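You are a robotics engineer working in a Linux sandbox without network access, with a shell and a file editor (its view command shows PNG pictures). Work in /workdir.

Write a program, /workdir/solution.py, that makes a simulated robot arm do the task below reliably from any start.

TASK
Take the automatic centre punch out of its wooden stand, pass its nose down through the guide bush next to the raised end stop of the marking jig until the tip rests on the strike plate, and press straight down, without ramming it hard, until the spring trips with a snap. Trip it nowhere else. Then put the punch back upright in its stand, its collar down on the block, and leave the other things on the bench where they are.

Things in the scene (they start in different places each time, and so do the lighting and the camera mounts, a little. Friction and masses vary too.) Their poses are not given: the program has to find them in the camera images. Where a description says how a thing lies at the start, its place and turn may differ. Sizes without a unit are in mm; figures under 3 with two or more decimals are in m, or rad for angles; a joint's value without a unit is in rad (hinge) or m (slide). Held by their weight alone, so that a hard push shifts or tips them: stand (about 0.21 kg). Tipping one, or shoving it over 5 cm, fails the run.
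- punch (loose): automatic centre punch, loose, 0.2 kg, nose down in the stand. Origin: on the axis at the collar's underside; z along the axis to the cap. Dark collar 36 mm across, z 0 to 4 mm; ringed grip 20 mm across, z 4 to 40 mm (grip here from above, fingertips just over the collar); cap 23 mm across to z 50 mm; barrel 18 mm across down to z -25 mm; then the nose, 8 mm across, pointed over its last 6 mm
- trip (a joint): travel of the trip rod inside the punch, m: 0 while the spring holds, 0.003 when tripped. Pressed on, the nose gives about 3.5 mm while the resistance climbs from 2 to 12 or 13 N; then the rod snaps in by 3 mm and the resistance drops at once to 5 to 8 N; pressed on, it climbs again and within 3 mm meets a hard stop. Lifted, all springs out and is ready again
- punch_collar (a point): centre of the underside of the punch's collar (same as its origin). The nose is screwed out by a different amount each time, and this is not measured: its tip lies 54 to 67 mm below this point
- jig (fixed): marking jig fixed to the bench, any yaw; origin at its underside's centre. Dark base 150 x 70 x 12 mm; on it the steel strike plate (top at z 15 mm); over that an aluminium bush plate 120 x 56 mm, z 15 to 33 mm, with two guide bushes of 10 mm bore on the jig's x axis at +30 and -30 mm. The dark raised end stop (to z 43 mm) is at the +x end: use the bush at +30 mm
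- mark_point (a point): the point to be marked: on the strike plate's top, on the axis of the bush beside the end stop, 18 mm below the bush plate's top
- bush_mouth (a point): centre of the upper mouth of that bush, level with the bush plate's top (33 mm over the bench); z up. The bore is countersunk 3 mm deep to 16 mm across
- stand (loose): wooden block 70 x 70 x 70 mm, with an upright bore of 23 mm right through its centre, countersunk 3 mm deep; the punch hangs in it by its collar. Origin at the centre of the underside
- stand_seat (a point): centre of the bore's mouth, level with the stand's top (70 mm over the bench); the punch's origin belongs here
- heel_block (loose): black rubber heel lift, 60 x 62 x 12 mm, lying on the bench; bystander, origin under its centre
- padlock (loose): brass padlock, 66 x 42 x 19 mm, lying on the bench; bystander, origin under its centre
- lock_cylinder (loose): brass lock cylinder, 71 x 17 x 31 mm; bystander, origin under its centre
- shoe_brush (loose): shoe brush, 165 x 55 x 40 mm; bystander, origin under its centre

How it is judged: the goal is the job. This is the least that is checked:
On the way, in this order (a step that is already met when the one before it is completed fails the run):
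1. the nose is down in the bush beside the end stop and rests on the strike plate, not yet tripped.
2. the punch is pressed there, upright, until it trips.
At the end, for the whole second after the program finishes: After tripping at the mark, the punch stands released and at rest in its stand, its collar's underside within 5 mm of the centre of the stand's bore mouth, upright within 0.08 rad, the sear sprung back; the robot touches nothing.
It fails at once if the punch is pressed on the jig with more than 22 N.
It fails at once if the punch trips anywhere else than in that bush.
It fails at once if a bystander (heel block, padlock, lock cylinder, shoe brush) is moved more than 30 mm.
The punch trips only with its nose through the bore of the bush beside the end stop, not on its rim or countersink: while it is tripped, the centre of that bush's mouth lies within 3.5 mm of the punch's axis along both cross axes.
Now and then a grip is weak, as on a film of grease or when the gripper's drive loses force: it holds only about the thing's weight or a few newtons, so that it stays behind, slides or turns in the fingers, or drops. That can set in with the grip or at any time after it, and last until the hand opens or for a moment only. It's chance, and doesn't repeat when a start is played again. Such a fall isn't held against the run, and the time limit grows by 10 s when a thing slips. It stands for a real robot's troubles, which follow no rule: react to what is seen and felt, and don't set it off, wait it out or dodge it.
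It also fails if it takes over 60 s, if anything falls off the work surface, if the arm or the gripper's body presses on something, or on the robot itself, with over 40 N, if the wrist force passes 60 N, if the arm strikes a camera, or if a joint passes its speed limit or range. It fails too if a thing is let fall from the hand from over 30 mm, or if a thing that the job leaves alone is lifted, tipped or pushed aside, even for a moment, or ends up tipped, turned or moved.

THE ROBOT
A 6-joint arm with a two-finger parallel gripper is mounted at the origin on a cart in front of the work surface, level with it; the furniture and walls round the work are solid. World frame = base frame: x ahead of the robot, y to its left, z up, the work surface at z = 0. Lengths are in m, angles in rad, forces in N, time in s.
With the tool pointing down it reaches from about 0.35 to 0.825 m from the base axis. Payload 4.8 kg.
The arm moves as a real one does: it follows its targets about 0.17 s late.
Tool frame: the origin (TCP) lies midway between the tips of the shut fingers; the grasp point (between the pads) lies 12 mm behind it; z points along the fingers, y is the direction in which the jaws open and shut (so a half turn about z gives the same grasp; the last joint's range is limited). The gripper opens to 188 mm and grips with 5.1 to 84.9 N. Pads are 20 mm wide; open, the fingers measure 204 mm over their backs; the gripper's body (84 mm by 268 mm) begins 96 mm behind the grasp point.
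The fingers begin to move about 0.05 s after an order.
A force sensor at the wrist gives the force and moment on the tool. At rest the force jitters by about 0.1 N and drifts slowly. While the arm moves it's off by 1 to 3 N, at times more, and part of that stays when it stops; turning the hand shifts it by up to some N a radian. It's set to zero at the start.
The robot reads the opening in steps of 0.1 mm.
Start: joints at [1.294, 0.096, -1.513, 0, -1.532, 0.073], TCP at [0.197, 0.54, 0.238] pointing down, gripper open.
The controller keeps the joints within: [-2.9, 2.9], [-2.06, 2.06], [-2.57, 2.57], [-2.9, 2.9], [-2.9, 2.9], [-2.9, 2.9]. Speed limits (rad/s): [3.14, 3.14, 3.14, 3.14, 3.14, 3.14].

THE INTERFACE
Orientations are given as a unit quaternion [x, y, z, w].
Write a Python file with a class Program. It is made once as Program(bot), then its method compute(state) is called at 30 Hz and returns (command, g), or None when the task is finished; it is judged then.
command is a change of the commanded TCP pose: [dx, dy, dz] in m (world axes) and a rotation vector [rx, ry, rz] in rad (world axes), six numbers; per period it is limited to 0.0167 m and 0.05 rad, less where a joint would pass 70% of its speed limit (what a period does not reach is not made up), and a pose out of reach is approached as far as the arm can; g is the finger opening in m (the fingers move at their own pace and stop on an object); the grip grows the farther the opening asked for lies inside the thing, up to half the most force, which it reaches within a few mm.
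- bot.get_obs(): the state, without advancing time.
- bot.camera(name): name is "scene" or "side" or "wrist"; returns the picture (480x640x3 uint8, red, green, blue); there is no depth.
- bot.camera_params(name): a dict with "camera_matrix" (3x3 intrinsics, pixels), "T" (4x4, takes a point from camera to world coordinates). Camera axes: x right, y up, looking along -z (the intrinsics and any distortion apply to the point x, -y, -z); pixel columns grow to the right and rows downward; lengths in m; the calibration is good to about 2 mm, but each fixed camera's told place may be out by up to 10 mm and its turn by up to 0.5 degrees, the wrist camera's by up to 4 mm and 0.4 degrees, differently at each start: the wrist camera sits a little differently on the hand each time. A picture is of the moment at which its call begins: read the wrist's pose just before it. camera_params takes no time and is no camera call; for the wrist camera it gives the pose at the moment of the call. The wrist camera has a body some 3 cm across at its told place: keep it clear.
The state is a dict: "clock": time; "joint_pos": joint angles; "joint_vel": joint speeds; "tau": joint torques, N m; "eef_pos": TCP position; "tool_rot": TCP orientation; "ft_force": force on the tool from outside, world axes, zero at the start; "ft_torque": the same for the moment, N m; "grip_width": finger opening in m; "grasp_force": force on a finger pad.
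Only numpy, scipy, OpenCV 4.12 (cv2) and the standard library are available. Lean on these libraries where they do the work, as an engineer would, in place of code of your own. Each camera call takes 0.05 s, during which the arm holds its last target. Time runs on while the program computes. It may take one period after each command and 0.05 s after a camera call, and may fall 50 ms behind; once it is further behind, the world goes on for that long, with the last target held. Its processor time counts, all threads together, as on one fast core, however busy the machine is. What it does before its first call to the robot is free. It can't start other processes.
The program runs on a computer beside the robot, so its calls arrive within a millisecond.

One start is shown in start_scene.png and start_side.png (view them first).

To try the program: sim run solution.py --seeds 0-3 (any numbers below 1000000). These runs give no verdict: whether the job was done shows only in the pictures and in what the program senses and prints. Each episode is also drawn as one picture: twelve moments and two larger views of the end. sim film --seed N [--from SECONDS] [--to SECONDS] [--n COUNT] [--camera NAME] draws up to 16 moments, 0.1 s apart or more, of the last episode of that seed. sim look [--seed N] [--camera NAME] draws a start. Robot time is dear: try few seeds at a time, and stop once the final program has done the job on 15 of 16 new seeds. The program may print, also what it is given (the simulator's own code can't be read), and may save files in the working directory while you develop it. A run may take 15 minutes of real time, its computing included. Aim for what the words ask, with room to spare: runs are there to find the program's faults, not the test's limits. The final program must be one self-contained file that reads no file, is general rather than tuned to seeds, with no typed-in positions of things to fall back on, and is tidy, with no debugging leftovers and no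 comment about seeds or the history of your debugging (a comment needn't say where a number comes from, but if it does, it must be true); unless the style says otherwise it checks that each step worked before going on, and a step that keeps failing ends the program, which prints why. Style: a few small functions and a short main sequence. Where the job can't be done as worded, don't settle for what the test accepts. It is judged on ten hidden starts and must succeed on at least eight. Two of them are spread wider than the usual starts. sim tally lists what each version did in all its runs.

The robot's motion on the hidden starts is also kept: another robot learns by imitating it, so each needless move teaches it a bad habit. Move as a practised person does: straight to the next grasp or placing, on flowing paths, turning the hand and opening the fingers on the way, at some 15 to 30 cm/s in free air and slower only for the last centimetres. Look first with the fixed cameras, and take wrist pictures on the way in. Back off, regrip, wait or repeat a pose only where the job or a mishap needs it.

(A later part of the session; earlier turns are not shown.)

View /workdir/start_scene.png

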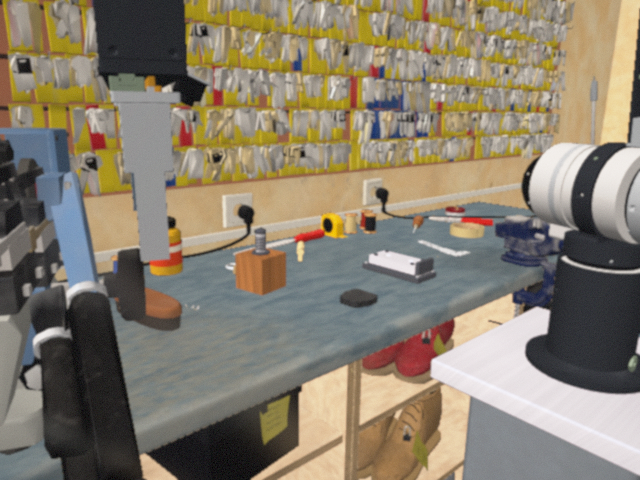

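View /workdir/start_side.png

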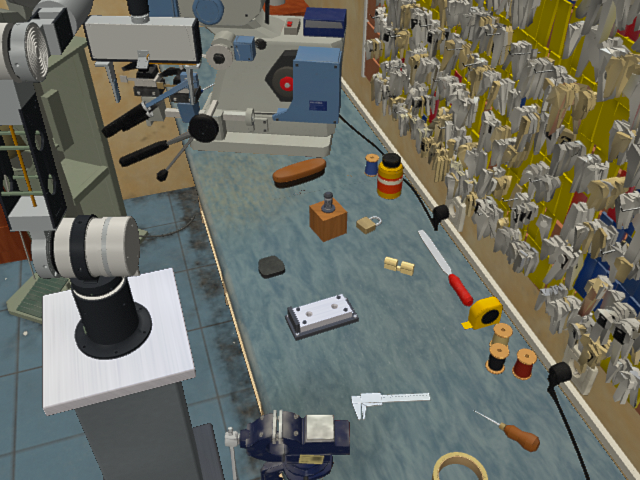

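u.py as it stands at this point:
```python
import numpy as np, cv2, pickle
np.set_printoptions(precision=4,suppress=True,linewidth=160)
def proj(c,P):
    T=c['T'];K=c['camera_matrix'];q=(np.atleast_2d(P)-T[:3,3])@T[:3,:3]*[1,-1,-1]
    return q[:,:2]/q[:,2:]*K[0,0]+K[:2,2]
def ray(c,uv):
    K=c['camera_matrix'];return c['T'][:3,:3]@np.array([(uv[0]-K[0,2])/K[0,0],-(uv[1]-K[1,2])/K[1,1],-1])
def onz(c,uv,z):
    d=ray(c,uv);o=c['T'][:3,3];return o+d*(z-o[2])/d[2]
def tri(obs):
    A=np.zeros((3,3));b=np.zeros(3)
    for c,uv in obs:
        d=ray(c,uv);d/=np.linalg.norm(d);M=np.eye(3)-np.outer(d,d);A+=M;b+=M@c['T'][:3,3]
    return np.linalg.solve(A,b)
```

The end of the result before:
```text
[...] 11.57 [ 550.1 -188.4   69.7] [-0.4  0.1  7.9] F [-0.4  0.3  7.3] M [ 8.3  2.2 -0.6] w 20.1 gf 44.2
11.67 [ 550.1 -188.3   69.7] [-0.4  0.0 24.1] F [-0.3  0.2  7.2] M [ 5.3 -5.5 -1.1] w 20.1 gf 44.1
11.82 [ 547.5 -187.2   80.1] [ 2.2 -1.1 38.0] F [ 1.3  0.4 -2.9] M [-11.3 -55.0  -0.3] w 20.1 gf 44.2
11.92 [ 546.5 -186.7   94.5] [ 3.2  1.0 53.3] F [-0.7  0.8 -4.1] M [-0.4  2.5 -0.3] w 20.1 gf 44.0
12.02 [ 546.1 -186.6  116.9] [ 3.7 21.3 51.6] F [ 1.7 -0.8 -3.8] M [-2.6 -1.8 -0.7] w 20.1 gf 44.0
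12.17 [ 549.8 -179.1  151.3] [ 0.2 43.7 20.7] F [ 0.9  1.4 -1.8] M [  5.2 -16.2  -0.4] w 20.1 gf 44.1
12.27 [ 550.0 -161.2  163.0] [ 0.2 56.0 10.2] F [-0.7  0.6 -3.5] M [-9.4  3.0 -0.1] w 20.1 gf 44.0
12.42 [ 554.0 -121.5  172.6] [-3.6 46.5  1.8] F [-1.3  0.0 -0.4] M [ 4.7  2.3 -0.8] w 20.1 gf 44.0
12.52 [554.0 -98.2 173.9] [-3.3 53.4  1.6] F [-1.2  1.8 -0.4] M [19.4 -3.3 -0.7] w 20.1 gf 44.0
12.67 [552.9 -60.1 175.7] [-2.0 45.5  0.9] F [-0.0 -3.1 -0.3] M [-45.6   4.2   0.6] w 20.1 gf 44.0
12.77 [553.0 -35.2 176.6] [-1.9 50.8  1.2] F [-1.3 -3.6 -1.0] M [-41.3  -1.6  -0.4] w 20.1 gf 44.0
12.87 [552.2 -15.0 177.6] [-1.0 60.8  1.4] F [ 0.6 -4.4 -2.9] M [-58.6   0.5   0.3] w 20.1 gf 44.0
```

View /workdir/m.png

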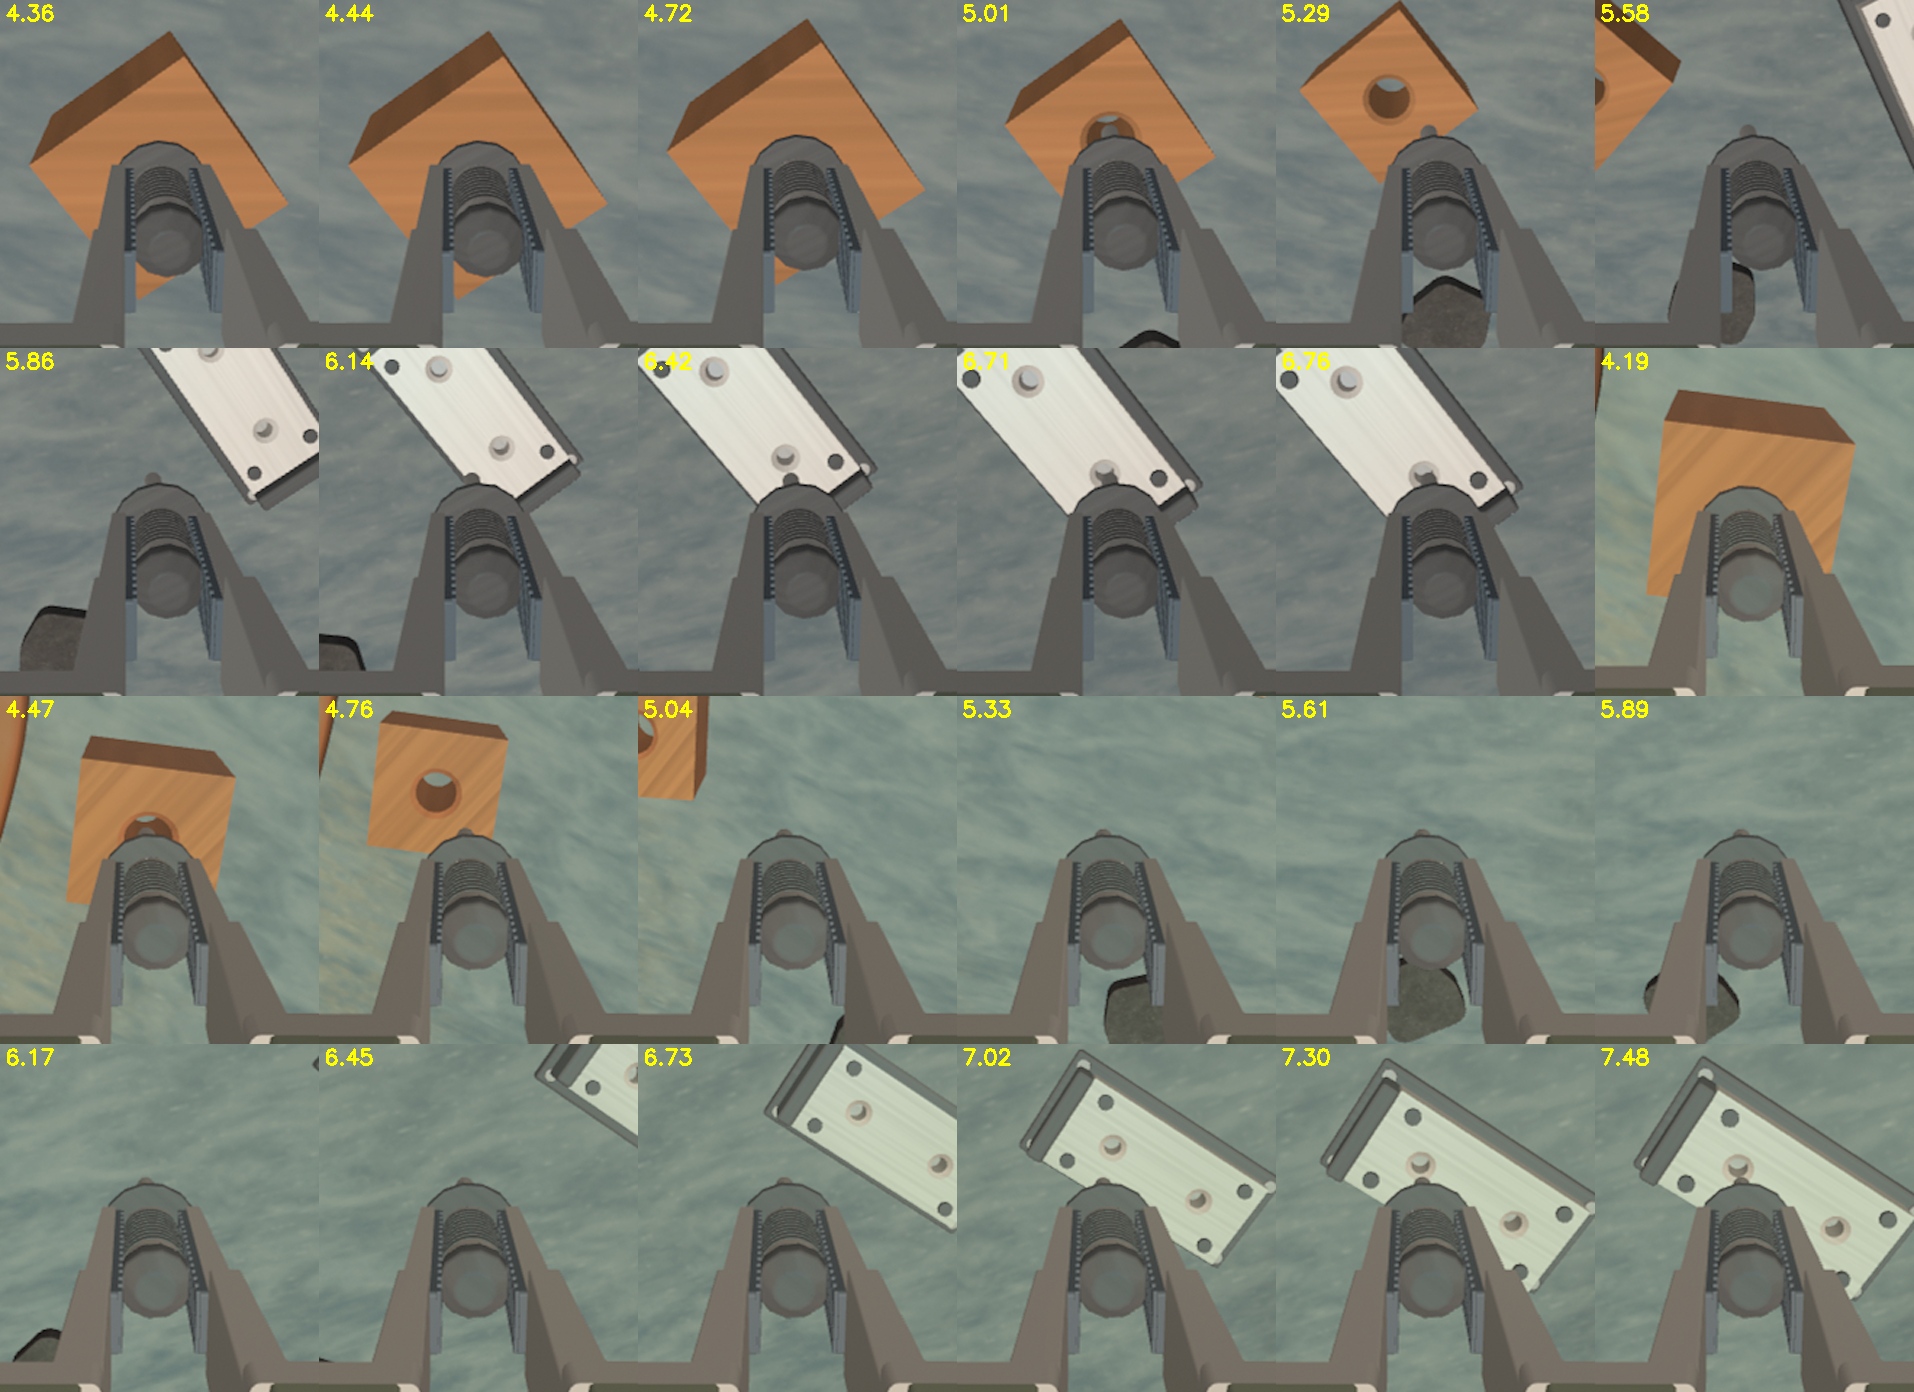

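```bash
cd /workdir; cat > z.py <<'E'
from u import *
out=[]
for k,ts in ((0,(4.36,5.29,5.58,6.42)),(1,(4.19,4.76,5.61,7.3))):
  log,pics=pickle.load(open('logs/%03d.pkl'%k,'rb'))
  for t in ts:
    im=min(pics,key=lambda p:abs(p[1]['clock']-t))[3]
    o=cv2.resize(im[250:370,300:380,::-1],None,fx=6,fy=6,interpolation=cv2.INTER_CUBIC);out.append(np.clip(o*1.8-30,0,255).astype('u1'))
cv2.imwrite('m.png',np.vstack([np.hstack(out[:4]),np.hstack(out[4:])]))
E
python3 z.py
```

View /workdir/m.png

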